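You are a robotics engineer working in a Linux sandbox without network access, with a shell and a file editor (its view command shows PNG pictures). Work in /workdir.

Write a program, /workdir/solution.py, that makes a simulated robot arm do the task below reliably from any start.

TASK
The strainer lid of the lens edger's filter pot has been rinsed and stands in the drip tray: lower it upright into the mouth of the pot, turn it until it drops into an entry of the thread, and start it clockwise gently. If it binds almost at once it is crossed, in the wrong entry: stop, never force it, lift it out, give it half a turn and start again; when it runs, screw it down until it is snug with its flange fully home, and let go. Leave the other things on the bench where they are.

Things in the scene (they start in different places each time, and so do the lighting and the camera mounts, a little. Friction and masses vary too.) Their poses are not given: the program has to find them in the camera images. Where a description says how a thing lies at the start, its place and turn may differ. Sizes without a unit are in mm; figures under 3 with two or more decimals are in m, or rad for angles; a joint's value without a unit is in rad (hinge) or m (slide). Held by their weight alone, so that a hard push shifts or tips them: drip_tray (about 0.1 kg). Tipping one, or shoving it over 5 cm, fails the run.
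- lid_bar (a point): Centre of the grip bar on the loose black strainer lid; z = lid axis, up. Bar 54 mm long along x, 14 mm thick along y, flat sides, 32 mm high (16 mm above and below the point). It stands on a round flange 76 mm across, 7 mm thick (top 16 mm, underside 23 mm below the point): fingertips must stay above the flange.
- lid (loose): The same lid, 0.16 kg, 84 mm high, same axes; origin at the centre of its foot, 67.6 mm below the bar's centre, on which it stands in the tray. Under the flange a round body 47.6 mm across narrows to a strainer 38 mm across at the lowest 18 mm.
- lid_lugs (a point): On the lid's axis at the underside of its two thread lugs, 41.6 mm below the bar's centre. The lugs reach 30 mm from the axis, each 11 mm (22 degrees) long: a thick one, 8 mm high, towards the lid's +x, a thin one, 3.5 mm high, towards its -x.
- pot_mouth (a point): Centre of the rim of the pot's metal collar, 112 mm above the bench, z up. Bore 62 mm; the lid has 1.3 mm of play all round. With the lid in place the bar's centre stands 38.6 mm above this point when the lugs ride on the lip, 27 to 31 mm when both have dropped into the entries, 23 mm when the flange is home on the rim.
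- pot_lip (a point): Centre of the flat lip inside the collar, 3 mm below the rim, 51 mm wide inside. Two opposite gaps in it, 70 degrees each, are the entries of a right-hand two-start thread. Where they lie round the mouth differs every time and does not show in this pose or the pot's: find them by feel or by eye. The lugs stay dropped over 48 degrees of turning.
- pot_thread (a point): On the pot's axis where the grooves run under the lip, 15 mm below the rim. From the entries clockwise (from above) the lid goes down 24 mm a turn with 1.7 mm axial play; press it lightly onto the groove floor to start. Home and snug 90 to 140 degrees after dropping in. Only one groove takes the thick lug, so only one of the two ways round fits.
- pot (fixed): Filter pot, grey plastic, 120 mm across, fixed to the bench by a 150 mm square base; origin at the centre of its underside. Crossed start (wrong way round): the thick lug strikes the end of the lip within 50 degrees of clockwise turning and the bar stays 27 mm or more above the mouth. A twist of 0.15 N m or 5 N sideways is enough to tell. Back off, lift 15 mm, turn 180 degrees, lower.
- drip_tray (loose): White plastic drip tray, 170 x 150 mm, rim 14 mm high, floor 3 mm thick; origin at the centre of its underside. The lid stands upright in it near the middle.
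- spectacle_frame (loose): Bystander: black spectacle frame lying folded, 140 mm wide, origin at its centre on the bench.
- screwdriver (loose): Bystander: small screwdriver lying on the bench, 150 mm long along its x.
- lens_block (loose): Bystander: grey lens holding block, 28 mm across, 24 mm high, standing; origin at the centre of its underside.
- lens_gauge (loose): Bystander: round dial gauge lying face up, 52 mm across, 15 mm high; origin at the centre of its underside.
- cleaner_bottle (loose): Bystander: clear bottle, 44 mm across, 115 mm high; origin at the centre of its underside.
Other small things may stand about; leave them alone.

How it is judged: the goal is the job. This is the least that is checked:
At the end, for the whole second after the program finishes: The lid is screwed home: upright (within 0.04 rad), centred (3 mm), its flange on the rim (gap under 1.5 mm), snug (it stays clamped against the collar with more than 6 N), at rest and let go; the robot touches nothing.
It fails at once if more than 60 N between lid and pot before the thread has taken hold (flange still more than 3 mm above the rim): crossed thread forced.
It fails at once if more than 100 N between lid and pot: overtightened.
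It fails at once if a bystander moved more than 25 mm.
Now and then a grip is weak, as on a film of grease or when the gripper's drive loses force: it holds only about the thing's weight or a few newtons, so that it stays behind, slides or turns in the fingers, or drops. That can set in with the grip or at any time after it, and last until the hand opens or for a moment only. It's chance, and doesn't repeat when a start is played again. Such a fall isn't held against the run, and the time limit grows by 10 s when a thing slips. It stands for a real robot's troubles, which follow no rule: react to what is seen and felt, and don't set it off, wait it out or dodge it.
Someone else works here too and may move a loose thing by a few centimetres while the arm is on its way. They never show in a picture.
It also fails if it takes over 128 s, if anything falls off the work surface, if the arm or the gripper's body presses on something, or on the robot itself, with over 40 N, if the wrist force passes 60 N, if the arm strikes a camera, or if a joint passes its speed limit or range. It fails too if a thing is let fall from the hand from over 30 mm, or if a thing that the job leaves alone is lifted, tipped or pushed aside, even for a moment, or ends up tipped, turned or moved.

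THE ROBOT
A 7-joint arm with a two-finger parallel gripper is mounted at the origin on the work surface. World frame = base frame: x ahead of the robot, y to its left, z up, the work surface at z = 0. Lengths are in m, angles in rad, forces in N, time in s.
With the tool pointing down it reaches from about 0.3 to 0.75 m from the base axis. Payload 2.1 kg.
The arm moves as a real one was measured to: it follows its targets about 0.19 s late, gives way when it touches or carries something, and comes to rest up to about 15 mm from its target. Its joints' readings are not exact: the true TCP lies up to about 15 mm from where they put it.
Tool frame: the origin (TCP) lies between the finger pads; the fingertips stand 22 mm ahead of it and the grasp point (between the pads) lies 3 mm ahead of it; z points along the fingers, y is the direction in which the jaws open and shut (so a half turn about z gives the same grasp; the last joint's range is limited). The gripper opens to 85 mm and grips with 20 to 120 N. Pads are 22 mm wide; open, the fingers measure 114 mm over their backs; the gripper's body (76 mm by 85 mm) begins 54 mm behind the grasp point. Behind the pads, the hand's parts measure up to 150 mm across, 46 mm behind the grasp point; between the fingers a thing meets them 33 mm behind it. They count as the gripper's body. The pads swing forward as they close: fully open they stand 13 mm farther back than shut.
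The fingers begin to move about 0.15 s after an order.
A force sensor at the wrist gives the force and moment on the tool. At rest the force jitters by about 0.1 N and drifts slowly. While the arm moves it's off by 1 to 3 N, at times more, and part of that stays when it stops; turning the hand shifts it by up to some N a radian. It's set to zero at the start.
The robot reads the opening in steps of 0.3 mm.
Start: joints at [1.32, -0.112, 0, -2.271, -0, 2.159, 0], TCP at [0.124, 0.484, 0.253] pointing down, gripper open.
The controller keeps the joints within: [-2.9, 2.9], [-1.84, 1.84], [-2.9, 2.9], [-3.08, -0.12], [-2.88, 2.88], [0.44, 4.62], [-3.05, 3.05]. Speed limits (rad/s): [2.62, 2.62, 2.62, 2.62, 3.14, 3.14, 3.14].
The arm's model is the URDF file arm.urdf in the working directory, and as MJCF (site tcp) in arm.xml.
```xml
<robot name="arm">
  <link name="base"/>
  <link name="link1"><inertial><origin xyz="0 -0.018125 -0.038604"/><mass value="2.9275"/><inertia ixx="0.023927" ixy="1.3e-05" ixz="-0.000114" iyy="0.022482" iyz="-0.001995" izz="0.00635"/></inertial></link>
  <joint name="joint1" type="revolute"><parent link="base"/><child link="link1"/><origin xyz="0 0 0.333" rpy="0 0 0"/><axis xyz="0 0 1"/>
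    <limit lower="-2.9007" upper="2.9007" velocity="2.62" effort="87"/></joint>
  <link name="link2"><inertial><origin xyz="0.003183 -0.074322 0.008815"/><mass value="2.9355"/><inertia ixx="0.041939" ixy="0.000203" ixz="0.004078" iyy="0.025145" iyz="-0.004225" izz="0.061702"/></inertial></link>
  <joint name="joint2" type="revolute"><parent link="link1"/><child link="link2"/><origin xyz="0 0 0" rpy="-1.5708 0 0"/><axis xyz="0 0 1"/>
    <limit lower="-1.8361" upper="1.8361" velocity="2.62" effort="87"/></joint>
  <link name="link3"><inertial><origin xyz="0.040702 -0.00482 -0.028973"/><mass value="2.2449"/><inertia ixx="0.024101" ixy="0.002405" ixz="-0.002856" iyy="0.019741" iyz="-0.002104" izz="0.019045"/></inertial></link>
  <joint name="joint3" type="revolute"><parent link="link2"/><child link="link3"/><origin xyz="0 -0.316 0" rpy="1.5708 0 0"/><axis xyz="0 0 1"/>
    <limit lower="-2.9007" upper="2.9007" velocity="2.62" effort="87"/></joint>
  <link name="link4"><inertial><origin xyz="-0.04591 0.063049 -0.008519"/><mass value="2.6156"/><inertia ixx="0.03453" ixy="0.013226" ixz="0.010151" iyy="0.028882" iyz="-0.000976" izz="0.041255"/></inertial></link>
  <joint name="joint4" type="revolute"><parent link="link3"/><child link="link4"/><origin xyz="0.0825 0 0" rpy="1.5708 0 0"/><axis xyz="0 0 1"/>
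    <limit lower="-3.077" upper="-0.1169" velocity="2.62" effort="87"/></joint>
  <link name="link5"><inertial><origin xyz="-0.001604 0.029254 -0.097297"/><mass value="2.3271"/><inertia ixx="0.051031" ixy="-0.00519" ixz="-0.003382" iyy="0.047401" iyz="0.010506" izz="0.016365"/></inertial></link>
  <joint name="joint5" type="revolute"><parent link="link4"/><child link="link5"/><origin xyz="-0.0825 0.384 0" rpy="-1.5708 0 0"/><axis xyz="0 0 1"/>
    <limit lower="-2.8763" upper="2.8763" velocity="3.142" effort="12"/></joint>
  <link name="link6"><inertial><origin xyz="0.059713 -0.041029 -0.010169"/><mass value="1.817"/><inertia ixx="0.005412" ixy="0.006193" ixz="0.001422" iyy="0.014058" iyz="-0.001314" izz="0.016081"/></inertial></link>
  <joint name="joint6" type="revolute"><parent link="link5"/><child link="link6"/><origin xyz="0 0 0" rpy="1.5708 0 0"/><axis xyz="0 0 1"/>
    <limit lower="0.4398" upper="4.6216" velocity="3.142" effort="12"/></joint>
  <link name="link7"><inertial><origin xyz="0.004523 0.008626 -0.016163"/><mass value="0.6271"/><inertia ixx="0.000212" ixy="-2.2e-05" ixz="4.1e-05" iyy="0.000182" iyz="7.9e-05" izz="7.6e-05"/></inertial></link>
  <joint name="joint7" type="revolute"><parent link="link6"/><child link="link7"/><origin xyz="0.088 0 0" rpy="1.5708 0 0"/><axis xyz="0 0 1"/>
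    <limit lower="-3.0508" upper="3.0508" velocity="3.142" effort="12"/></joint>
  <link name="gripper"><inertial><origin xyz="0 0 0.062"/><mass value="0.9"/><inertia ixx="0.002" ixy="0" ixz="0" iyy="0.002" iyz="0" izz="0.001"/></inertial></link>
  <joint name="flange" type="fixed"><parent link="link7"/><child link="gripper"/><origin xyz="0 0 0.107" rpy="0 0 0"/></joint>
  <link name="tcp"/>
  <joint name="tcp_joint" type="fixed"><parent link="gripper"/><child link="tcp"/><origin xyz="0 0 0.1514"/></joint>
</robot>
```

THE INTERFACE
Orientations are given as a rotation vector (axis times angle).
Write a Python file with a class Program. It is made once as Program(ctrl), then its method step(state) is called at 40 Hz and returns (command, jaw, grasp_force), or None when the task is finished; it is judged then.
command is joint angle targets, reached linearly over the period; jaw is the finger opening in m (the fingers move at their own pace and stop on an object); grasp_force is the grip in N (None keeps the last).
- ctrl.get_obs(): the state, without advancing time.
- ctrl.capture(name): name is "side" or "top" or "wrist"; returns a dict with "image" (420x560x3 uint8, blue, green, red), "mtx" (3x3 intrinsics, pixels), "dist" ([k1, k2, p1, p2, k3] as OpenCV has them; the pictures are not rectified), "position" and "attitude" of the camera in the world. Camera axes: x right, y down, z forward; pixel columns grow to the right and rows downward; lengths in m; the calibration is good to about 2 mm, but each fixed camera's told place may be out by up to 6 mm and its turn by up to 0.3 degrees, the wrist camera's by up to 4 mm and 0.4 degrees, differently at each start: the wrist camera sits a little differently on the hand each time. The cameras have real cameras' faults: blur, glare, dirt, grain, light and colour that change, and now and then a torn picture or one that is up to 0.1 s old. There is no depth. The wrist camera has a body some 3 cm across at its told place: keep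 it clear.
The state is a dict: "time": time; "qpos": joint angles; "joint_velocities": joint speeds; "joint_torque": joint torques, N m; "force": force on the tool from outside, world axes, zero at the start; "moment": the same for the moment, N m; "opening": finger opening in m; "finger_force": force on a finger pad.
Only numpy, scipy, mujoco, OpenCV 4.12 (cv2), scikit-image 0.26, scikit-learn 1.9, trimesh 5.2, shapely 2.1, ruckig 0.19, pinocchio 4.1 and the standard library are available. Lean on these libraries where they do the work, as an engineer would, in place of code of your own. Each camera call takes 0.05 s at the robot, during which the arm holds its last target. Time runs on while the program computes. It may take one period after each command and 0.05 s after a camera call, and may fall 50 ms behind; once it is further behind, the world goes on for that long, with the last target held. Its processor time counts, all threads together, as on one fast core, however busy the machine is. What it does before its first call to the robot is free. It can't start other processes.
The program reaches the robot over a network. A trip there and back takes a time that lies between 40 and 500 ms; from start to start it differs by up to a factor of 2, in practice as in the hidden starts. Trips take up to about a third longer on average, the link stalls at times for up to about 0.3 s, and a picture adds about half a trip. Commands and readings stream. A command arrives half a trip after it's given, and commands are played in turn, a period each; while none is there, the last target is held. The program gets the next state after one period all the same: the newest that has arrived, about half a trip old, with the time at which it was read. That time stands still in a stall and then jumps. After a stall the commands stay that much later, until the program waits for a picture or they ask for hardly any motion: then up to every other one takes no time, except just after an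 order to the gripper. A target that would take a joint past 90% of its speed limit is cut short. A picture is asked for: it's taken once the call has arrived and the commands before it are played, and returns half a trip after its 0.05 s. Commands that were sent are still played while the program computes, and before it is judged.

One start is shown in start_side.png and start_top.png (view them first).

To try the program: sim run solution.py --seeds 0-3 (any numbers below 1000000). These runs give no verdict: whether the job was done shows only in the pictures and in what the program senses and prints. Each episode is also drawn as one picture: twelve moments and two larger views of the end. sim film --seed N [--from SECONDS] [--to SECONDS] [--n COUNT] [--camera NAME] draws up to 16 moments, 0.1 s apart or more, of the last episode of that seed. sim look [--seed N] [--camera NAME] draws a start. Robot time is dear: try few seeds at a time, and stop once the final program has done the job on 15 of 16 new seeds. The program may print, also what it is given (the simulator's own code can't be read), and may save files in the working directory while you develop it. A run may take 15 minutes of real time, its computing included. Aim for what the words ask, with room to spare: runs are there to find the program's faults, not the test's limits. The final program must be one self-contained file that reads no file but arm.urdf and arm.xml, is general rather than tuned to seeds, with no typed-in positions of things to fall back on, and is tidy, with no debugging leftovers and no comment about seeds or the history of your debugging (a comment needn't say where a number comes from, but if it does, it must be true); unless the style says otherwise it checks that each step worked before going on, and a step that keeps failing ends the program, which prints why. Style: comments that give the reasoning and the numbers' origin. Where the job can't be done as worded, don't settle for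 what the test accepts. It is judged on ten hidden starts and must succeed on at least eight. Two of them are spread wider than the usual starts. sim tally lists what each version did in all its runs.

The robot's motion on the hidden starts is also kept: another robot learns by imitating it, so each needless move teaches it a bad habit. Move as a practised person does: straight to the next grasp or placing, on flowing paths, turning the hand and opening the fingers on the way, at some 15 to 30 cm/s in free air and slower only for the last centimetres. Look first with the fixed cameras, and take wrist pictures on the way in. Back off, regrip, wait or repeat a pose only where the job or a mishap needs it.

```bash
cd /workdir; ls -la; cat arm.xml; sim --help; nproc
```

View /workdir/start_side.png

View /workdir/start_top.png

```text
total 484
drwxr-xr-x  3 agent agent   4096 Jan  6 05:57 .
drwxr-xr-x 23 root  root    4096 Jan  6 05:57 ..
-rw-r--r--  1 agent agent   3548 Jan  1  1970 arm.urdf
-rw-r--r--  1 agent agent   2521 Jan  1  1970 arm.xml
drwxr-xr-x  2 agent agent   4096 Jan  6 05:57 pics
-rw-r--r--  1 agent agent 264256 Jan  1  1970 start_side.png
-rw-r--r--  1 agent agent 207858 Jan  1  1970 start_top.png
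<mujoco model="arm">
  <compiler angle="radian" eulerseq="XYZ"/>
  <worldbody>
    <body name="link1" pos="0 0 0.333" euler="0 0 0">
      <joint name="joint1" axis="0 0 1" range="-2.9007 2.9007" armature="0.187"/>
      <inertial pos="0 -0.018125 -0.038604" mass="2.9275" fullinertia="0.023927 0.022482 0.00635 1.3e-05 -0.000114 -0.001995"/>
      <body name="link2" pos="0 0 0" euler="-1.5708 0 0">
        <joint name="joint2" axis="0 0 1" range="-1.8361 1.8361" armature="0.0886"/>
        <inertial pos="0.003183 -0.074322 0.008815" mass="2.9355" fullinertia="0.041939 0.025145 0.061702 0.000203 0.004078 -0.004225"/>
        <body name="link3" pos="0 -0.316 0" euler="1.5708 0 0">
          <joint name="joint3" axis="0 0 1" range="-2.9007 2.9007" armature="0.0942"/>
          <inertial pos="0.040702 -0.00482 -0.028973" mass="2.2449" fullinertia="0.024101 0.019741 0.019045 0.002405 -0.002856 -0.002104"/>
          <body name="link4" pos="0.0825 0 0" euler="1.5708 0 0">
            <joint name="joint4" axis="0 0 1" range="-3.077 -0.1169" armature="0.119"/>
            <inertial pos="-0.04591 0.063049 -0.008519" mass="2.6156" fullinertia="0.03453 0.028882 0.041255 0.013226 0.010151 -0.000976"/>
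            <body name="link5" pos="-0.0825 0.384 0" euler="-1.5708 0 0">
              <joint name="joint5" axis="0 0 1" range="-2.8763 2.8763" armature="0.0706"/>
              <inertial pos="-0.001604 0.029254 -0.097297" mass="2.3271" fullinertia="0.051031 0.047401 0.016365 -0.00519 -0.003382 0.010506"/>
              <body name="link6" pos="0 0 0" euler="1.5708 0 0">
                <joint name="joint6" axis="0 0 1" range="0.4398 4.6216" armature="0.0382"/>
                <inertial pos="0.059713 -0.041029 -0.010169" mass="1.817" fullinertia="0.005412 0.014058 0.016081 0.006193 0.001422 -0.001314"/>
                <body name="link7" pos="0.088 0 0" euler="1.5708 0 0">
                  <joint name="joint7" axis="0 0 1" range="-3.0508 3.0508" armature="0.0348"/>
                  <inertial pos="0.004523 0.008626 -0.016163" mass="0.6271" fullinertia="0.000212 0.000182 7.6e-05 -2.2e-05 4.1e-05 7.9e-05"/>
                  <body name="gripper" pos="0 0 0.107" euler="0 0 0">
                    <inertial pos="0 0 0.062" mass="0.9" diaginertia="0.002 0.002 0.001"/>
                    <site name="tcp" pos="0 0 0.1514"/>
                  </body>
                </body>
              </body>
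            </body>
          </body>
        </body>
      </body>
    </body>
  </worldbody>
</mujoco>usage: sim [-h] {run,look,film,tally} ...

positional arguments:
  {run,look,film,tally}

options:
  -h, --help            show this help message and exit
4
```

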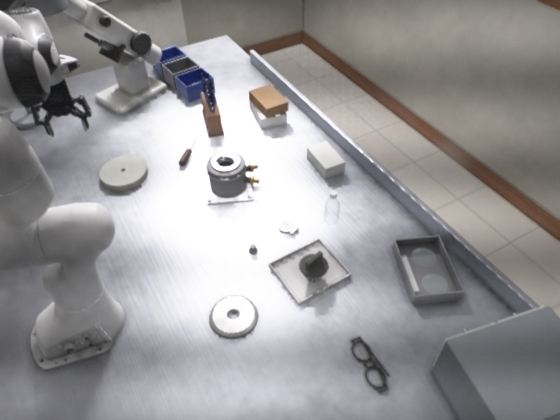

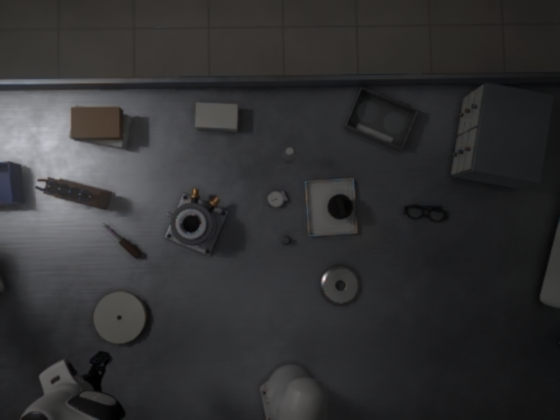

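```bash
cd /workdir; for c in run look film tally; do sim $c --help; done; ls pics; python -c "import sys;print(sys.version)"; python -c "import matplotlib; print(matplotlib.__version__)"
```

```text
usage: sim run [-h] [--seeds SEEDS] [--film] program

positional arguments:
  program

options:
  -h, --help     show this help message and exit
  --seeds SEEDS
  --film
usage: sim look [-h] [--seed SEED] [--camera CAMERA]

options:
  -h, --help       show this help message and exit
  --seed SEED
  --camera CAMERA
usage: sim film [-h] [--seed SEED] [--from START] [--to STOP] [--n N]
                [--camera CAMERA]

options:
  -h, --help       show this help message and exit
  --seed SEED
  --from START
  --to STOP
  --n N
  --camera CAMERA
usage: sim tally [-h] [program]

positional arguments:
  program

options:
  -h, --help  show this help message and exit
3.13.15 (main, Aug  5 2026, 12:25:43) [GCC 15.3.0]
Traceback (most recent call last):
  File "<string>", line 1, in <module>
    import matplotlib; print(matplotlib.__version__)
    ^^^^^^^^^^^^^^^^^
ModuleNotFoundError: No module named 'matplotlib'
```

```bash
cd /workdir; mkdir -p dev data; cat > dev/probe.py <<'E'
import numpy as np, pickle, time, os
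class Program:
    def __init__(s, ctrl):
        s.c=ctrl; out={}
        o=ctrl.get_obs(); print(o)
        for n in ['top','side','wrist','top']:
            t=ctrl.get_obs()['time']
            r=ctrl.capture(n); out[n if n not in out else n+'2']=r
            print(n,t,ctrl.get_obs()['time'],{k:np.round(v,4).tolist() for k,v in r.items() if k!='image'})
        out['obs']=o
        pickle.dump(out,open('/workdir/data/probe_%d.pkl'%time.time_ns(),'wb'))
    def step(s,st): return None
E
sim run dev/probe.py --seeds 0-7; ls data pics
```

```text
seed 0: ran (3.66 s)
  peaks (forces smoothed over 0.04 s; joint_speed as a share of its limit): {'wrist_N': 0.04, 'joint_speed': 0.0}
  printed:
    {'time': 0.0, 'qpos': array([ 1.31998589e+00, -1.09922684e-01,  2.72011350e-05, -2.27246003e+00,
            9.93918327e-08,  2.15882847e+00,  2.66105372e-05]), 'joint_velocities': array([-0.00327641, -0.00134972, -0.00285391, -0.00010918,  0.00156468,
            0.00467142,  0.00046897]), 'joint_torque': array([-1.76338958e-02, -2.72124999e+01, -1.03570763e-01,  2.31909761e+01,
            6.57863610e-01,  2.47356952e+00,  6.84335911e-02]), 'force': array([0., 0., 0.]), 'moment': array([-0.00171208, -0.00110744, -0.00257524]), 'finger_force': 0.0, 'opening': 0.085536}
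    top 0.0 0.4 {'mtx': [[472.15, 0.0, 279.5], [0.0, 472.15, 209.5], [0.0, 0.0, 1.0]], 'dist': [0.0, 0.0, 0.0, 0.0, 0.0], 'position': [0.4669, 0.0343, 1.4479], 'attitude': [-2.1828, 2.1988, -0.0699]}
    side 0.4 1.0083 {'mtx': [[472.15, 0.0, 279.5], [0.0, 472.15, 209.5], [0.0, 0.0, 1.0]], 'dist': [0.0, 0.0, 0.0, 0.0, 0.0], 'position': [0.116, -0.7884, 1.0386], 'attitude': [-2.3112, 0.5659, -0.238]}
    wrist 1.0083 1.625 {'mtx': [[203.7173, 0.0, 275.8951], [0.0, 203.4613, 213.0703], [0.0, 0.0, 1.0]], 'dist': [0.0, 0.0, 0.0, 0.0, 0.0], 'position': [0.0914, 0.4037, 0.3719], 'attitude': [0.381, 3.0355, 0.5061]}
    top 1.625 2.1833 {'mtx': [[472.15, 0.0, 279.5], [0.0, 472.15, 209.5], [0.0, 0.0, 1.0]], 'dist': [0.0, 0.0, 0.0, 0.0, 0.0], 'position': [0.4669, 0.0343, 1.4479], 'attitude': [-2.1828, 2.1988, -0.0699]}
seed 1: ran (3.04 s)
  peaks (forces smoothed over 0.04 s; joint_speed as a share of its limit): {'wrist_N': 0.04, 'joint_speed': 0.0}
  printed:
    {'time': 0.0, 'qpos': array([ 1.32000309e+00, -1.09906919e-01,  3.21113910e-06, -2.27247716e+00,
            4.95880183e-06,  2.15887397e+00, -7.39086668e-06]), 'joint_velocities': array([-0.00280104, -0.00014245,  0.00334819,  0.00270307,  0.00197274,
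            0.00220389,  0.00140031]), 'joint_torque': array([-1.51442431e-02, -2.71939745e+01, -9.46649374e-02,  2.32130285e+01,
            6.74365784e-01,  2.48068457e+00,  6.81435335e-02]), 'force': array([0., 0., 0.]), 'moment': array([ 0.00254127, -0.00581432,  0.00172022]), 'finger_force': 0.0, 'opening': 0.085536}
    top 0.0 0.2917 {'mtx': [[472.15, 0.0, 279.5], [0.0, 472.15, 209.5], [0.0, 0.0, 1.0]], 'dist': [0.0, 0.0, 0.0, 0.0, 0.0], 'position': [0.4494, 0.0449, 1.469], 'attitude': [-2.1624, 2.2066, -0.0744]}
    side 0.2917 0.7333 {'mtx': [[472.15, 0.0, 279.5], [0.0, 472.15, 209.5], [0.0, 0.0, 1.0]], 'dist': [0.0, 0.0, 0.0, 0.0, 0.0], 'position': [0.1156, -0.7741, 1.053], 'attitude': [-2.3087, 0.6093, -0.2192]}
    wrist 0.7333 1.1583 {'mtx': [[203.7173, 0.0, 275.8951], [0.0, 203.4613, 213.0703], [0.0, 0.0, 1.0]], 'dist': [0.0, 0.0, 0.0, 0.0, 0.0], 'position': [0.0915, 0.4037, 0.3719], 'attitude': [0.381, 3.0355, 0.5061]}
    top 1.1583 1.5833 {'mtx': [[472.15, 0.0, 279.5], [0.0, 472.15, 209.5], [0.0, 0.0, 1.0]], 'dist': [0.0, 0.0, 0.0, 0.0, 0.0], 'position': [0.4494, 0.0449, 1.469], 'attitude': [-2.1624, 2.2066, -0.0744]}
seed 2: ran (3.82 s)
  peaks (forces smoothed over 0.04 s; joint_speed as a share of its limit): {'wrist_N': 0.04, 'joint_speed': 0.0}
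  printed:
    {'time': 0.0, 'qpos': array([ 1.32002625e+00, -1.09906330e-01,  1.42748979e-05, -2.27246164e+00,
           -1.37567786e-05,  2.15888777e+00,  4.07336995e-06]), 'joint_velocities': array([ 0.00200082,  0.00115457,  0.00178647, -0.00247911,  0.00157144,
            0.00054518,  0.00039544]), 'joint_torque': array([-1.79681007e-02, -2.72109787e+01, -1.22352582e-01,  2.31907740e+01,
            6.62938836e-01,  2.47482681e+00,  4.83954639e-02]), 'force': array([0., 0., 0.]), 'moment': array([ 0.00064001,  0.00333898, -0.00181853]), 'finger_force': 0.0, 'opening': 0.085536}
    top 0.0 0.4167 {'mtx': [[472.15, 0.0, 279.5], [0.0, 472.15, 209.5], [0.0, 0.0, 1.0]], 'dist': [0.0, 0.0, 0.0, 0.0, 0.0], 'position': [0.4608, 0.0618, 1.4743], 'attitude': [-2.2142, 2.1805, -0.0969]}
    side 0.4167 1.0167 {'mtx': [[472.15, 0.0, 279.5], [0.0, 472.15, 209.5], [0.0, 0.0, 1.0]], 'dist': [0.0, 0.0, 0.0, 0.0, 0.0], 'position': [0.1119, -0.7701, 1.0748], 'attitude': [-2.3295, 0.5969, -0.2483]}
    wrist 1.0167 1.6083 {'mtx': [[203.7173, 0.0, 275.8951], [0.0, 203.4613, 213.0703], [0.0, 0.0, 1.0]], 'dist': [0.0, 0.0, 0.0, 0.0, 0.0], 'position': [0.0915, 0.4037, 0.3719], 'attitude': [0.381, 3.0355, 0.5061]}
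    top 1.6083 2.35 {'mtx': [[472.15, 0.0, 279.5], [0.0, 472.15, 209.5], [0.0, 0.0, 1.0]], 'dist': [0.0, 0.0, 0.0, 0.0, 0.0], 'position': [0.4608, 0.0618, 1.4743], 'attitude': [-2.2142, 2.1805, -0.0969]}
seed 3: ran (2.81 s)
  peaks (forces smoothed over 0.04 s; joint_speed as a share of its limit): {'wrist_N': 0.04, 'joint_speed': 0.0}
  printed:
    {'time': 0.0, 'qpos': array([ 1.32000956e+00, -1.09909425e-01, -2.90655669e-06, -2.27246359e+00,
            2.81111374e-05,  2.15886491e+00,  9.49771293e-06]), 'joint_velocities': array([ 3.03957167e-04,  1.79615488e-03, -8.03188083e-04, -1.72222476e-03,
           -3.49876141e-06, -2.24160087e-03, -2.84904830e-05]), 'joint_torque': array([ 8.39988610e-04, -2.72030677e+01, -1.12680686e-01,  2.31738557e+01,
            6.62457210e-01,  2.48557941e+00,  7.20098595e-02]), 'force': array([0., 0., 0.]), 'moment': array([-0.00169133, -0.00235125, -0.00359547]), 'finger_force': 0.0, 'opening': 0.085536}
    top 0.0 0.2833 {'mtx': [[472.15, 0.0, 279.5], [0.0, 472.15, 209.5], [0.0, 0.0, 1.0]], 'dist': [0.0, 0.0, 0.0, 0.0, 0.0], 'position': [0.4739, 0.045, 1.4752], 'attitude': [-2.2223, 2.1712, -0.037]}
    side 0.2833 0.65 {'mtx': [[472.15, 0.0, 279.5], [0.0, 472.15, 209.5], [0.0, 0.0, 1.0]], 'dist': [0.0, 0.0, 0.0, 0.0, 0.0], 'position': [0.0956, -0.7645, 1.0393], 'attitude': [-2.314, 0.5877, -0.2509]}
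    wrist 0.65 0.9833 {'mtx': [[203.7173, 0.0, 275.8951], [0.0, 203.4613, 213.0703], [0.0, 0.0, 1.0]], 'dist': [0.0, 0.0, 0.0, 0.0, 0.0], 'position': [0.0915, 0.4037, 0.3719], 'attitude': [0.381, 3.0355, 0.5061]}
    top 0.9833 1.4083 {'mtx': [[472.15, 0.0, 279.5], [0.0, 472.15, 209.5], [0.0, 0.0, 1.0]], 'dist': [0.0, 0.0, 0.0, 0.0, 0.0], 'position': [0.4739, 0.045, 1.4752], 'attitude': [-2.2223, 2.1712, -0.037]}
seed 4: ran (3.6 s)
  peaks (forces smoothed over 0.04 s; joint_speed as a share of its limit): {'wrist_N': 0.04, 'joint_speed': 0.0}
  printed:
    {'time': 0.0, 'qpos': array([ 1.32000715e+00, -1.09906194e-01,  9.41729012e-06, -2.27244980e+00,
            8.54717310e-06,  2.15886374e+00, -2.78320331e-05]), 'joint_velocities': array([-9.65518379e-04, -1.44697947e-03, -1.65407143e-03,  6.57491608e-04,
            1.24327749e-03, -9.14833158e-04, -3.69190786e-05]), 'joint_torque': array([-1.13199464e-02, -2.72259714e+01, -1.19450461e-01,  2.31941714e+01,
            6.54029785e-01,  2.49921510e+00,  4.39076930e-02]), 'force': array([0., 0., 0.]), 'moment': array([ 0.00667829, -0.00479663,  0.00717172]), 'finger_force': 0.0, 'opening': 0.085536}
    top 0.0 0.4 {'mtx': [[472.15, 0.0, 279.5], [0.0, 472.15, 209.5], [0.0, 0.0, 1.0]], 'dist': [0.0, 0.0, 0.0, 0.0, 0.0], 'position': [0.4505, 0.0318, 1.4724], 'attitude': [-2.1903, 2.165, -0.0658]}
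    side 0.4 0.925 {'mtx': [[472.15, 0.0, 279.5], [0.0, 472.15, 209.5], [0.0, 0.0, 1.0]], 'dist': [0.0, 0.0, 0.0, 0.0, 0.0], 'position': [0.1312, -0.8012, 1.0676], 'attitude': [-2.3345, 0.5268, -0.2093]}
    wrist 0.925 1.55 {'mtx': [[203.7173, 0.0, 275.8951], [0.0, 203.4613, 213.0703], [0.0, 0.0, 1.0]], 'dist': [0.0, 0.0, 0.0, 0.0, 0.0], 'position': [0.0914, 0.4037, 0.3719], 'attitude': [0.381, 3.0355, 0.5061]}
    top 1.55 2.125 {'mtx': [[472.15, 0.0, 279.5], [0.0, 472.15, 209.5], [0.0, 0.0, 1.0]], 'dist': [0.0, 0.0, 0.0, 0.0, 0.0], 'position': [0.4505, 0.0318, 1.4724], 'attitude': [-2.1903, 2.165, -0.0658]}
seed 5: ran (3.29 s)
  peaks (forces smoothed over 0.04 s; joint_speed as a share of its limit): {'wrist_N': 0.04, 'joint_speed': 0.0}
  printed:
    {'time': 0.0, 'qpos': array([ 1.32001086e+00, -1.09924435e-01,  4.94434656e-06, -2.27248982e+00,
            1.18150047e-05,  2.15884212e+00, -3.30421957e-05]), 'joint_velocities': array([-0.00162009, -0.002885  ,  0.00082687, -0.00015986,  0.00142941,
           -0.00436364, -0.00192168]), 'joint_torque': array([-3.59305692e-03, -2.72304709e+01, -1.02471657e-01,  2.31653285e+01,
            6.50686836e-01,  2.47022607e+00,  7.59935185e-02]), 'force': array([0., 0., 0.]), 'moment': array([-0.00056439,  0.0015107 ,  0.00242167]), 'finger_force': 0.0, 'opening': 0.085536}
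    top 0.0 0.4583 {'mtx': [[472.15, 0.0, 279.5], [0.0, 472.15, 209.5], [0.0, 0.0, 1.0]], 'dist': [0.0, 0.0, 0.0, 0.0, 0.0], 'position': [0.4594, 0.0567, 1.46], 'attitude': [-2.1819, 2.2166, -0.0803]}
    side 0.4583 0.9417 {'mtx': [[472.15, 0.0, 279.5], [0.0, 472.15, 209.5], [0.0, 0.0, 1.0]], 'dist': [0.0, 0.0, 0.0, 0.0, 0.0], 'position': [0.0986, -0.7774, 1.0585], 'attitude': [-2.2941, 0.6156, -0.2272]}
    wrist 0.9417 1.4 {'mtx': [[203.7173, 0.0, 275.8951], [0.0, 203.4613, 213.0703], [0.0, 0.0, 1.0]], 'dist': [0.0, 0.0, 0.0, 0.0, 0.0], 'position': [0.0915, 0.4037, 0.3719], 'attitude': [0.381, 3.0355, 0.5061]}
    top 1.4 1.8417 {'mtx': [[472.15, 0.0, 279.5], [0.0, 472.15, 209.5], [0.0, 0.0, 1.0]], 'dist': [0.0, 0.0, 0.0, 0.0, 0.0], 'position': [0.4594, 0.0567, 1.46], 'attitude': [-2.1819, 2.2166, -0.0803]}
seed 6: ran (2.85 s)
  peaks (forces smoothed over 0.04 s; joint_speed as a share of its limit): {'wrist_N': 0.04, 'joint_speed': 0.0}
  printed:
    {'time': 0.0, 'qpos': array([ 1.31998434e+00, -1.09927260e-01,  4.32301319e-06, -2.27247097e+00,
           -1.94736002e-05,  2.15888480e+00, -3.27883890e-06]), 'joint_velocities': array([ 0.00018868, -0.00170147, -0.00119903,  0.00089794,  0.00065814,
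           -0.00111344,  0.00027094]), 'joint_torque': array([ 4.39047492e-03, -2.71949345e+01, -1.02780162e-01,  2.31942994e+01,
            6.42500943e-01,  2.48432268e+00,  5.52094745e-02]), 'force': array([0., 0., 0.]), 'moment': array([0.00293807, 0.0010692 , 0.0013627 ]), 'finger_force': 0.0, 'opening': 0.085536}
    top 0.0 0.25 {'mtx': [[472.15, 0.0, 279.5], [0.0, 472.15, 209.5], [0.0, 0.0, 1.0]], 'dist': [0.0, 0.0, 0.0, 0.0, 0.0], 'position': [0.4865, 0.0307, 1.4624], 'attitude': [-2.2121, 2.1839, -0.0561]}
    side 0.25 0.6583 {'mtx': [[472.15, 0.0, 279.5], [0.0, 472.15, 209.5], [0.0, 0.0, 1.0]], 'dist': [0.0, 0.0, 0.0, 0.0, 0.0], 'position': [0.1162, -0.7878, 1.0519], 'attitude': [-2.3205, 0.5252, -0.2458]}
    wrist 0.6583 0.95 {'mtx': [[203.7173, 0.0, 275.8951], [0.0, 203.4613, 213.0703], [0.0, 0.0, 1.0]], 'dist': [0.0, 0.0, 0.0, 0.0, 0.0], 'position': [0.0915, 0.4037, 0.3719], 'attitude': [0.381, 3.0355, 0.5061]}
    top 0.95 1.425 {'mtx': [[472.15, 0.0, 279.5], [0.0, 472.15, 209.5], [0.0, 0.0, 1.0]], 'dist': [0.0, 0.0, 0.0, 0.0, 0.0], 'position': [0.4865, 0.0307, 1.4624], 'attitude': [-2.2121, 2.1839, -0.0561]}
seed 7: ran (3.18 s)
  peaks (forces smoothed over 0.04 s; joint_speed as a share of its limit): {'wrist_N': 0.04, 'joint_speed': 0.0}
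  printed:
    {'time': 0.0, 'qpos': array([ 1.31999065e+00, -1.09905608e-01,  6.57745942e-07, -2.27249643e+00,
            8.68584574e-06,  2.15884769e+00, -4.18305317e-06]), 'joint_velocities': array([ 0.00012153,  0.00028195,  0.00250605, -0.00197223,  0.00119442,
            0.00100813, -0.00125426]), 'joint_torque': array([ 2.03783458e-02, -2.72238243e+01, -1.33590728e-01,  2.32114427e+01,
            6.52667694e-01,  2.45365285e+00,  6.97951673e-02]), 'force': array([0., 0., 0.]), 'moment': array([-0.00358643,  0.00240178,  0.00650657]), 'finger_force': 0.0, 'opening': 0.085536}
    top 0.0 0.4 {'mtx': [[472.15, 0.0, 279.5], [0.0, 472.15, 209.5], [0.0, 0.0, 1.0]], 'dist': [0.0, 0.0, 0.0, 0.0, 0.0], 'position': [0.4462, 0.0354, 1.453], 'attitude': [-2.2098, 2.1457, -0.0658]}
    side 0.4 0.8167 {'mtx': [[472.15, 0.0, 279.5], [0.0, 472.15, 209.5], [0.0, 0.0, 1.0]], 'dist': [0.0, 0.0, 0.0, 0.0, 0.0], 'position': [0.0976, -0.7926, 1.0591], 'attitude': [-2.3082, 0.5942, -0.2127]}
    wrist 0.8167 1.2667 {'mtx': [[203.7173, 0.0, 275.8951], [0.0, 203.4613, 213.0703], [0.0, 0.0, 1.0]], 'dist': [0.0, 0.0, 0.0, 0.0, 0.0], 'position': [0.0915, 0.4037, 0.3719], 'attitude': [0.381, 3.0355, 0.5061]}
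    top 1.2667 1.7583 {'mtx': [[472.15, 0.0, 279.5], [0.0, 472.15, 209.5], [0.0, 0.0, 1.0]], 'dist': [0.0, 0.0, 0.0, 0.0, 0.0], 'position': [0.4462, 0.0354, 1.453], 'attitude': [-2.2098, 2.1457, -0.0658]}
8 run
data:
probe_1799215112629920136.pkl
probe_1799215112778115693.pkl
probe_1799215113755974288.pkl
probe_1799215113928670637.pkl
probe_1799215123121431640.pkl
probe_1799215123271740824.pkl
probe_1799215124046982126.pkl
probe_1799215124289910354.pkl

pics:
```

```bash
cd /workdir; cat > dev/mont.py <<'E'
import pickle,glob,cv2,numpy as np
D=[pickle.load(open(f,'rb')) for f in sorted(glob.glob('data/probe_*'))]
for n in ['top','side','wrist']:
    ims=[d[n]['image'] for d in D]
    cv2.imwrite(f'pics/m_{n}.png',np.vstack([np.hstack(ims[i:i+3]+[np.zeros_like(ims[0])]*(3-len(ims[i:i+3]))) for i in range(0,9,3)]))
E
python dev/mont.py
```

View /workdir/pics/m_top.png

View /workdir/pics/m_side.png

View /workdir/pics/m_wrist.png

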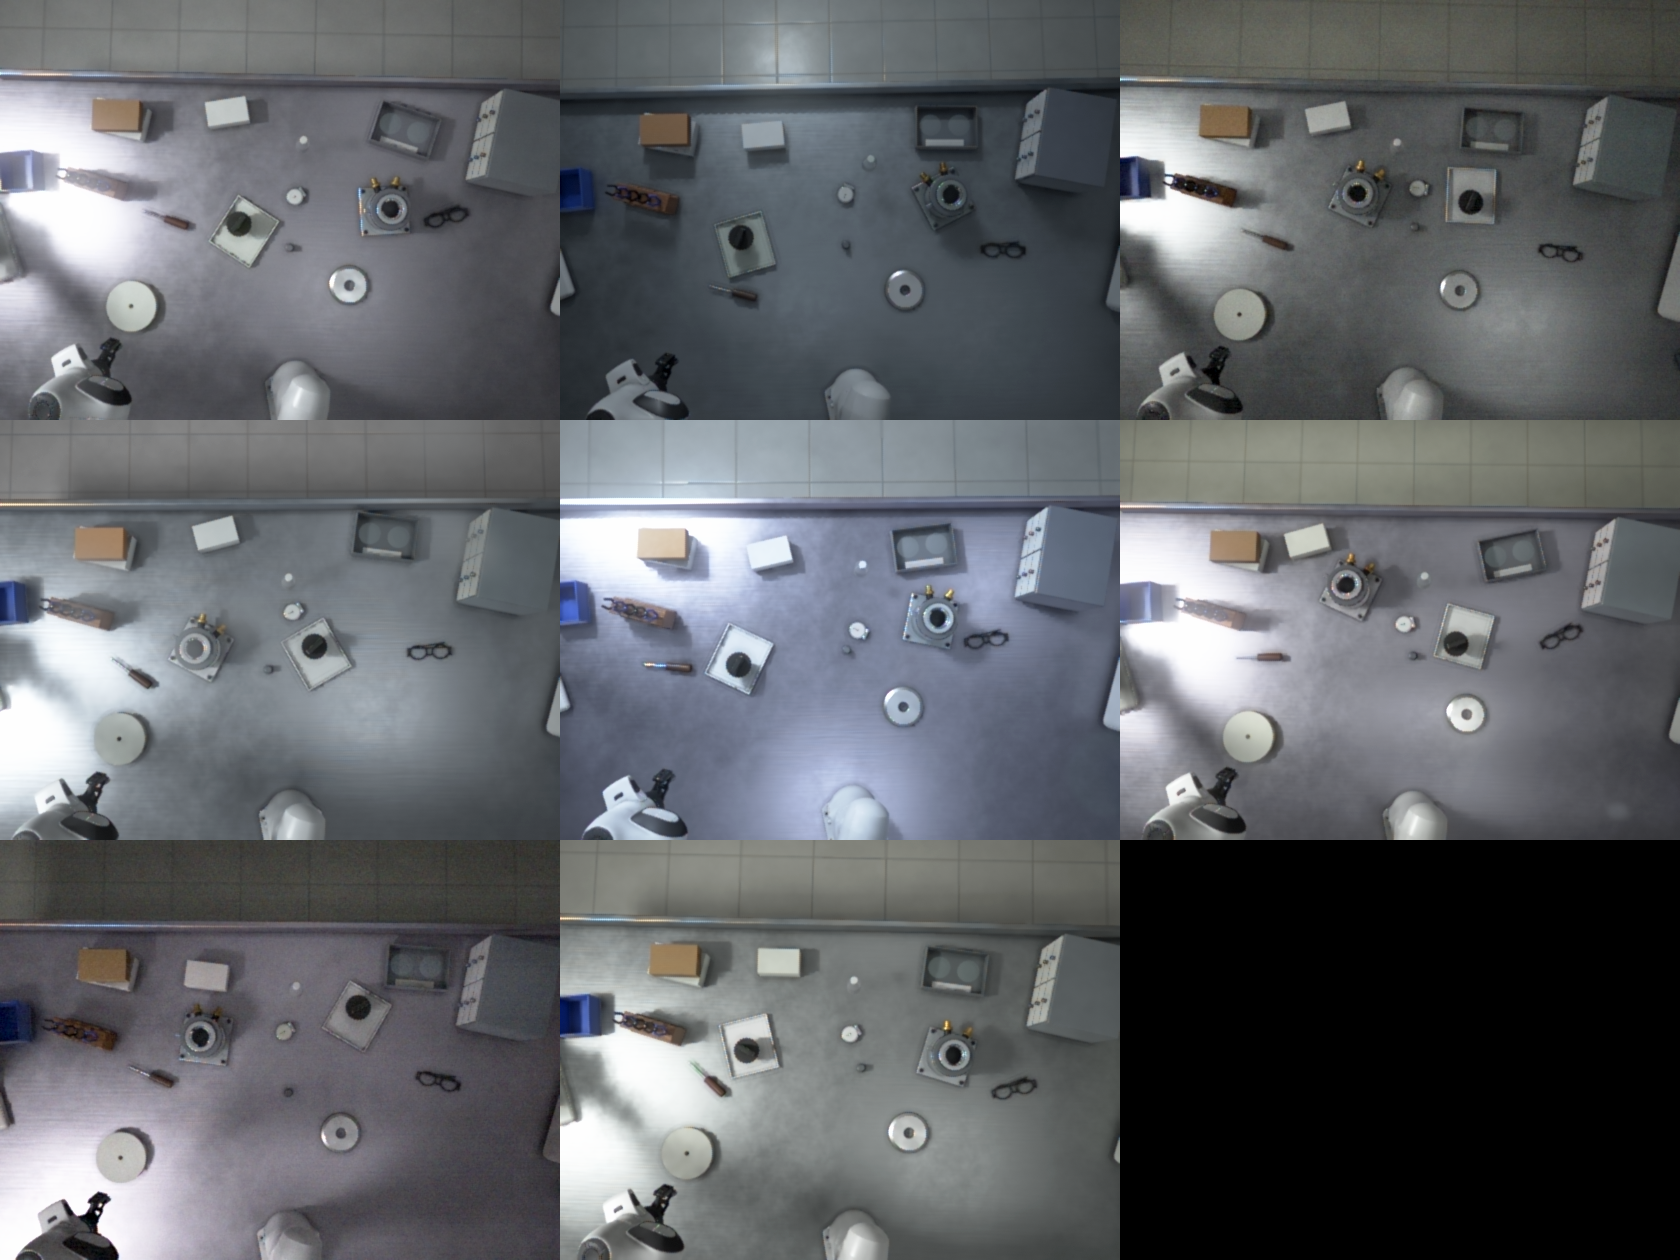

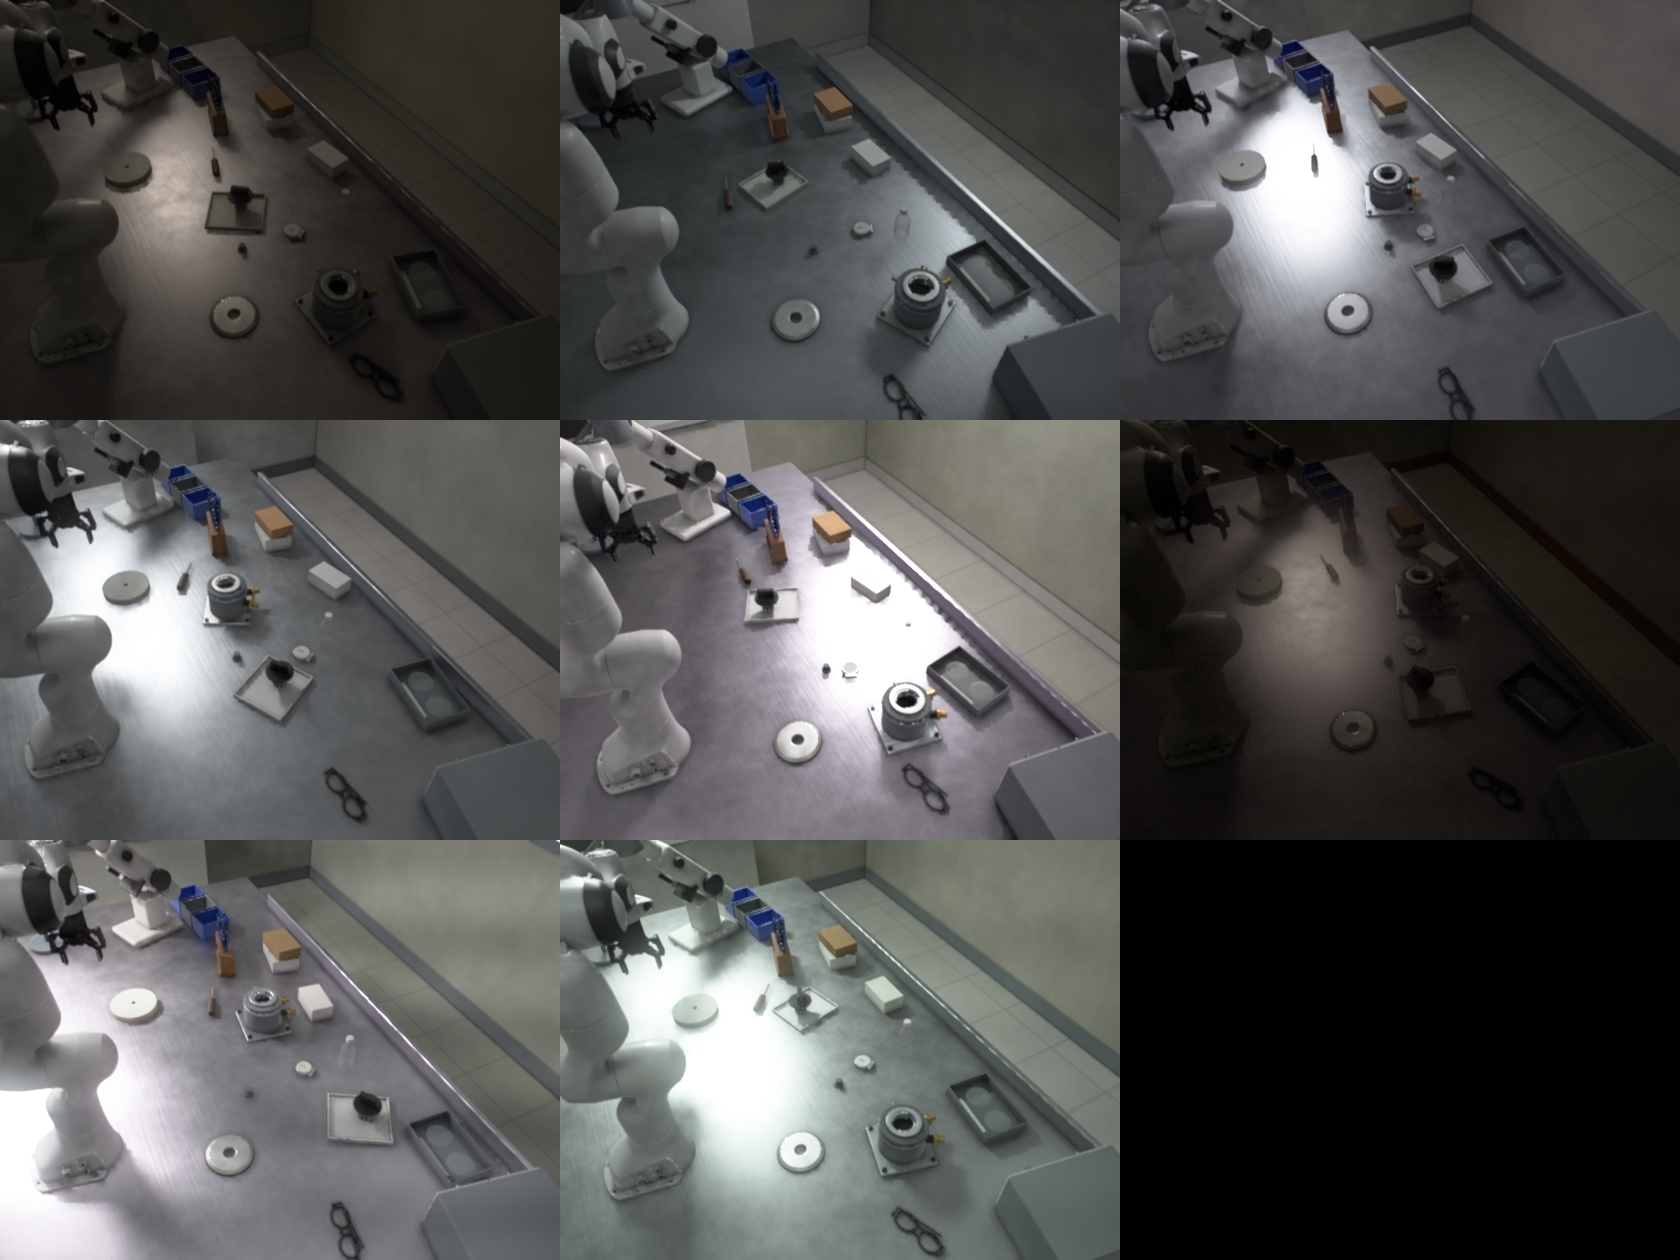

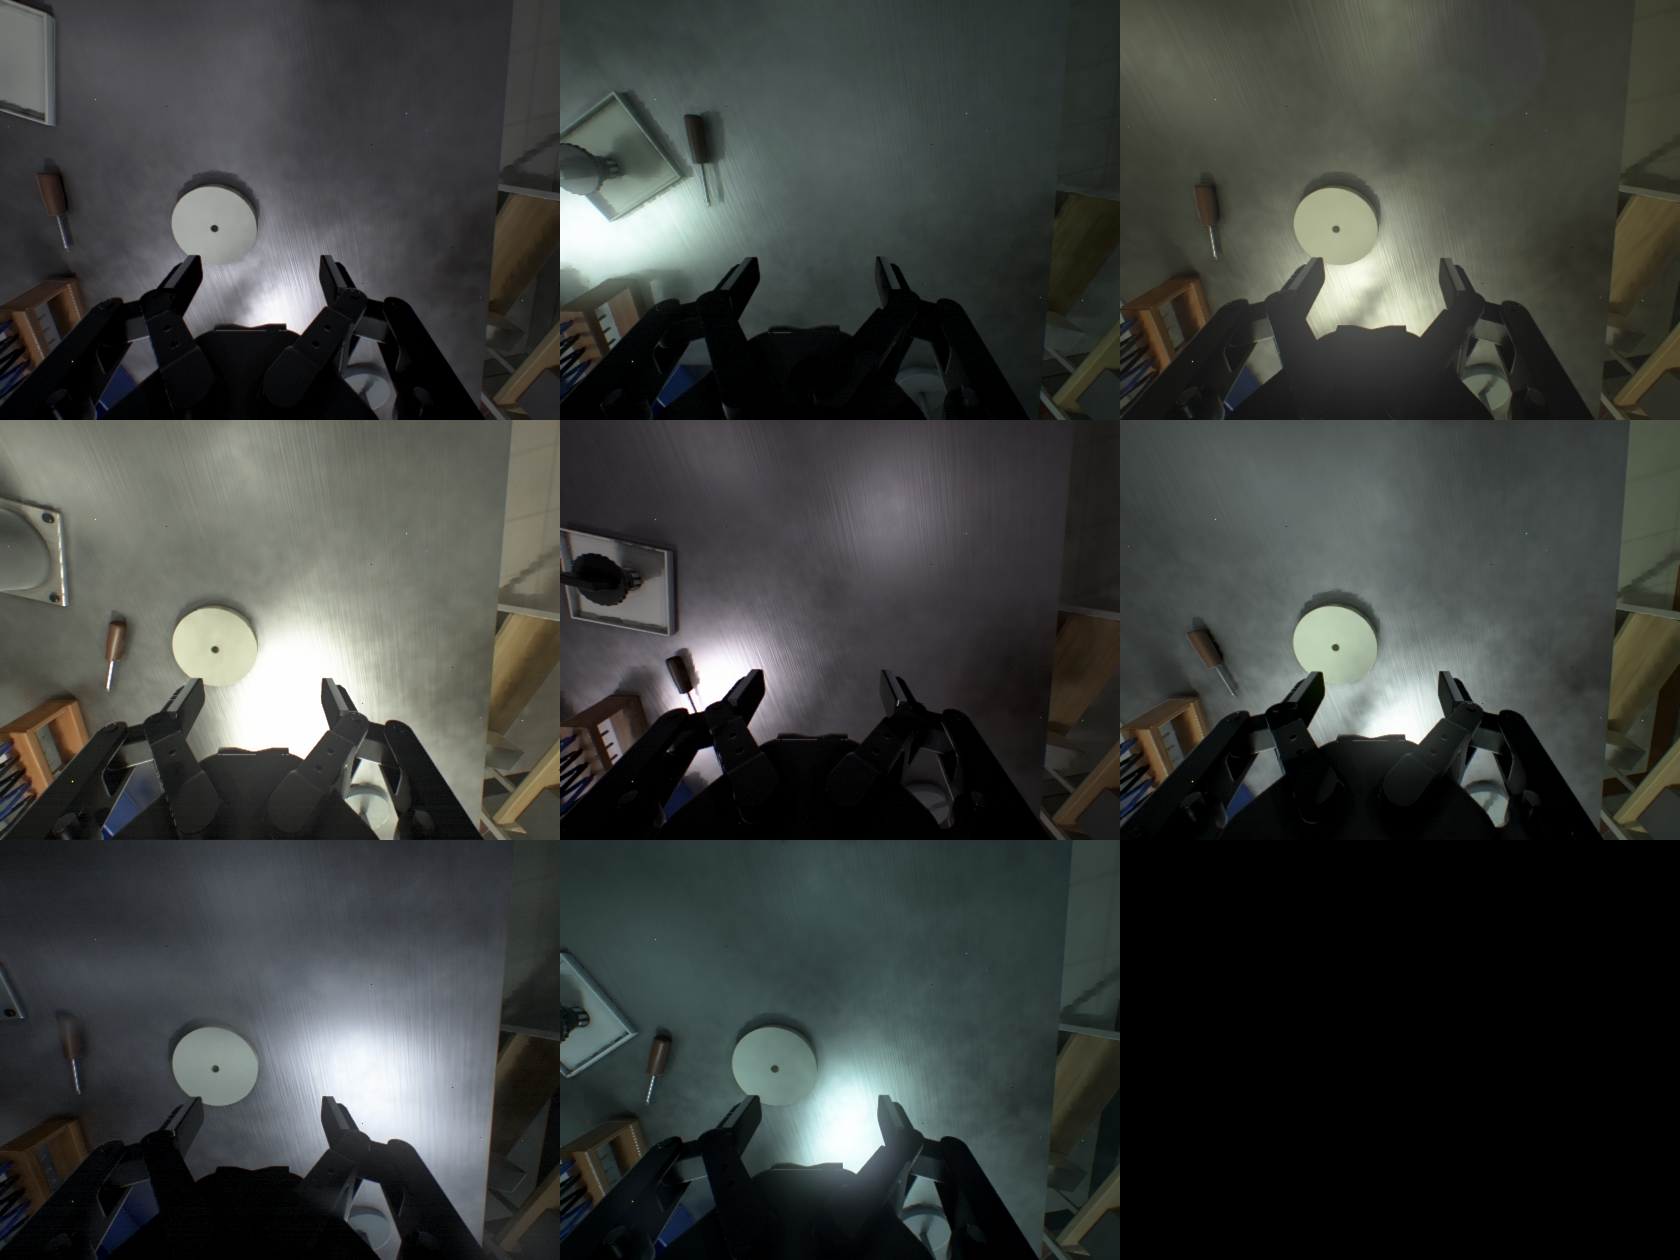

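```bash
cd /workdir; cat > dev/zoom.py <<'E'
import pickle,glob,cv2,numpy as np
from scipy.spatial.transform import Rotation as Ro
D=[pickle.load(open(f,'rb')) for f in sorted(glob.glob('data/probe_*'))]
pots=[(390,207),(389,193),(236,193),(197,228),(378,198),(226,163),(200,196),(395,214)]
lids=[(239,223),(180,238),(350,202),(314,226),(178,244),(335,223),(358,167),(186,210)]
def back(c,uv,z):
    R=Ro.from_rotvec(c['attitude']).as_matrix(); d=R@np.linalg.inv(c['mtx'])@np.r_[uv,1]; p=np.array(c['position']); return p+d*(z-p[2])/d[2]
def proj(c,P):
    R=Ro.from_rotvec(c['attitude']).as_matrix(); x=c['mtx']@R.T@(P-c['position']); return x[:2]/x[2]
rows=[[],[],[],[]]
for d,p,l in zip(D,pots,lids):
    P=back(d['top'],p,.112); L=back(d['top'],l,.055); print(P.round(3),L.round(3))
    for i,(n,X) in enumerate([('top',P),('side',P),('top',L),('side',L)]):
        u=proj(d[n],X); im=cv2.getRectSubPix(d[n]['image'],(70,70),tuple(u))
        im=cv2.normalize(im,None,0,255,cv2.NORM_MINMAX)
        rows[i].append(cv2.resize(im,(240,240),interpolation=cv2.INTER_CUBIC))
cv2.imwrite('pics/z.png',np.vstack([np.hstack(r) for r in rows]))
import mujoco
m=mujoco.MjModel.from_xml_path('arm.xml');dd=mujoco.MjData(m)
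for d in D[:3]:
    dd.qpos[:]=d['obs']['qpos'];mujoco.mj_kinematics(m,dd);R=dd.site_xmat[0].reshape(3,3);p=dd.site_xpos[0]
    print(p,R.round(3),R.T@(d['wrist']['position']-p),(R.T@Ro.from_rotvec(d['wrist']['attitude']).as_matrix()).round(4))
E
python dev/zoom.py
```

View /workdir/pics/z.png

```text
[ 0.545 -0.263  0.112] [0.489 0.177 0.055]
[ 0.586 -0.27   0.112] [0.47  0.346 0.055]
[0.598 0.16  0.112] [ 0.583 -0.181  0.055]
[0.499 0.265 0.112] [ 0.504 -0.07   0.055]
[ 0.566 -0.248  0.112] [0.443 0.337 0.055]
[0.685 0.208 0.112] [ 0.516 -0.116  0.055]
[0.588 0.256 0.112] [ 0.686 -0.206  0.055]
[ 0.541 -0.274  0.112] [0.539 0.333 0.055]
[0.12385578 0.4835005  0.25168827] [[ 0.248  0.969 -0.001]
 [ 0.969 -0.248 -0.004]
 [-0.004 -0.    -1.   ]] [-0.08575412 -0.01159603 -0.11991311] [[-1.100e-03  9.447e-01  3.279e-01]
 [-1.000e+00 -1.000e-03 -6.000e-04]
 [-2.000e-04 -3.279e-01  9.447e-01]]
[0.12385891 0.48349624 0.25168168] [[ 0.248  0.969 -0.001]
 [ 0.969 -0.248 -0.004]
 [-0.004 -0.    -1.   ]] [-0.08575107 -0.01160138 -0.11991909] [[-1.100e-03  9.447e-01  3.279e-01]
 [-1.000e+00 -1.000e-03 -6.000e-04]
 [-2.000e-04 -3.279e-01  9.447e-01]]
[0.12384794 0.48350917 0.2516896 ] [[ 0.248  0.969 -0.001]
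 [ 0.969 -0.248 -0.004]
 [-0.004  0.    -1.   ]] [-0.08575594 -0.01157983 -0.11991153] [[-1.100e-03  9.447e-01  3.279e-01]
 [-1.000e+00 -9.000e-04 -6.000e-04]
 [-2.000e-04 -3.279e-01  9.447e-01]]
```

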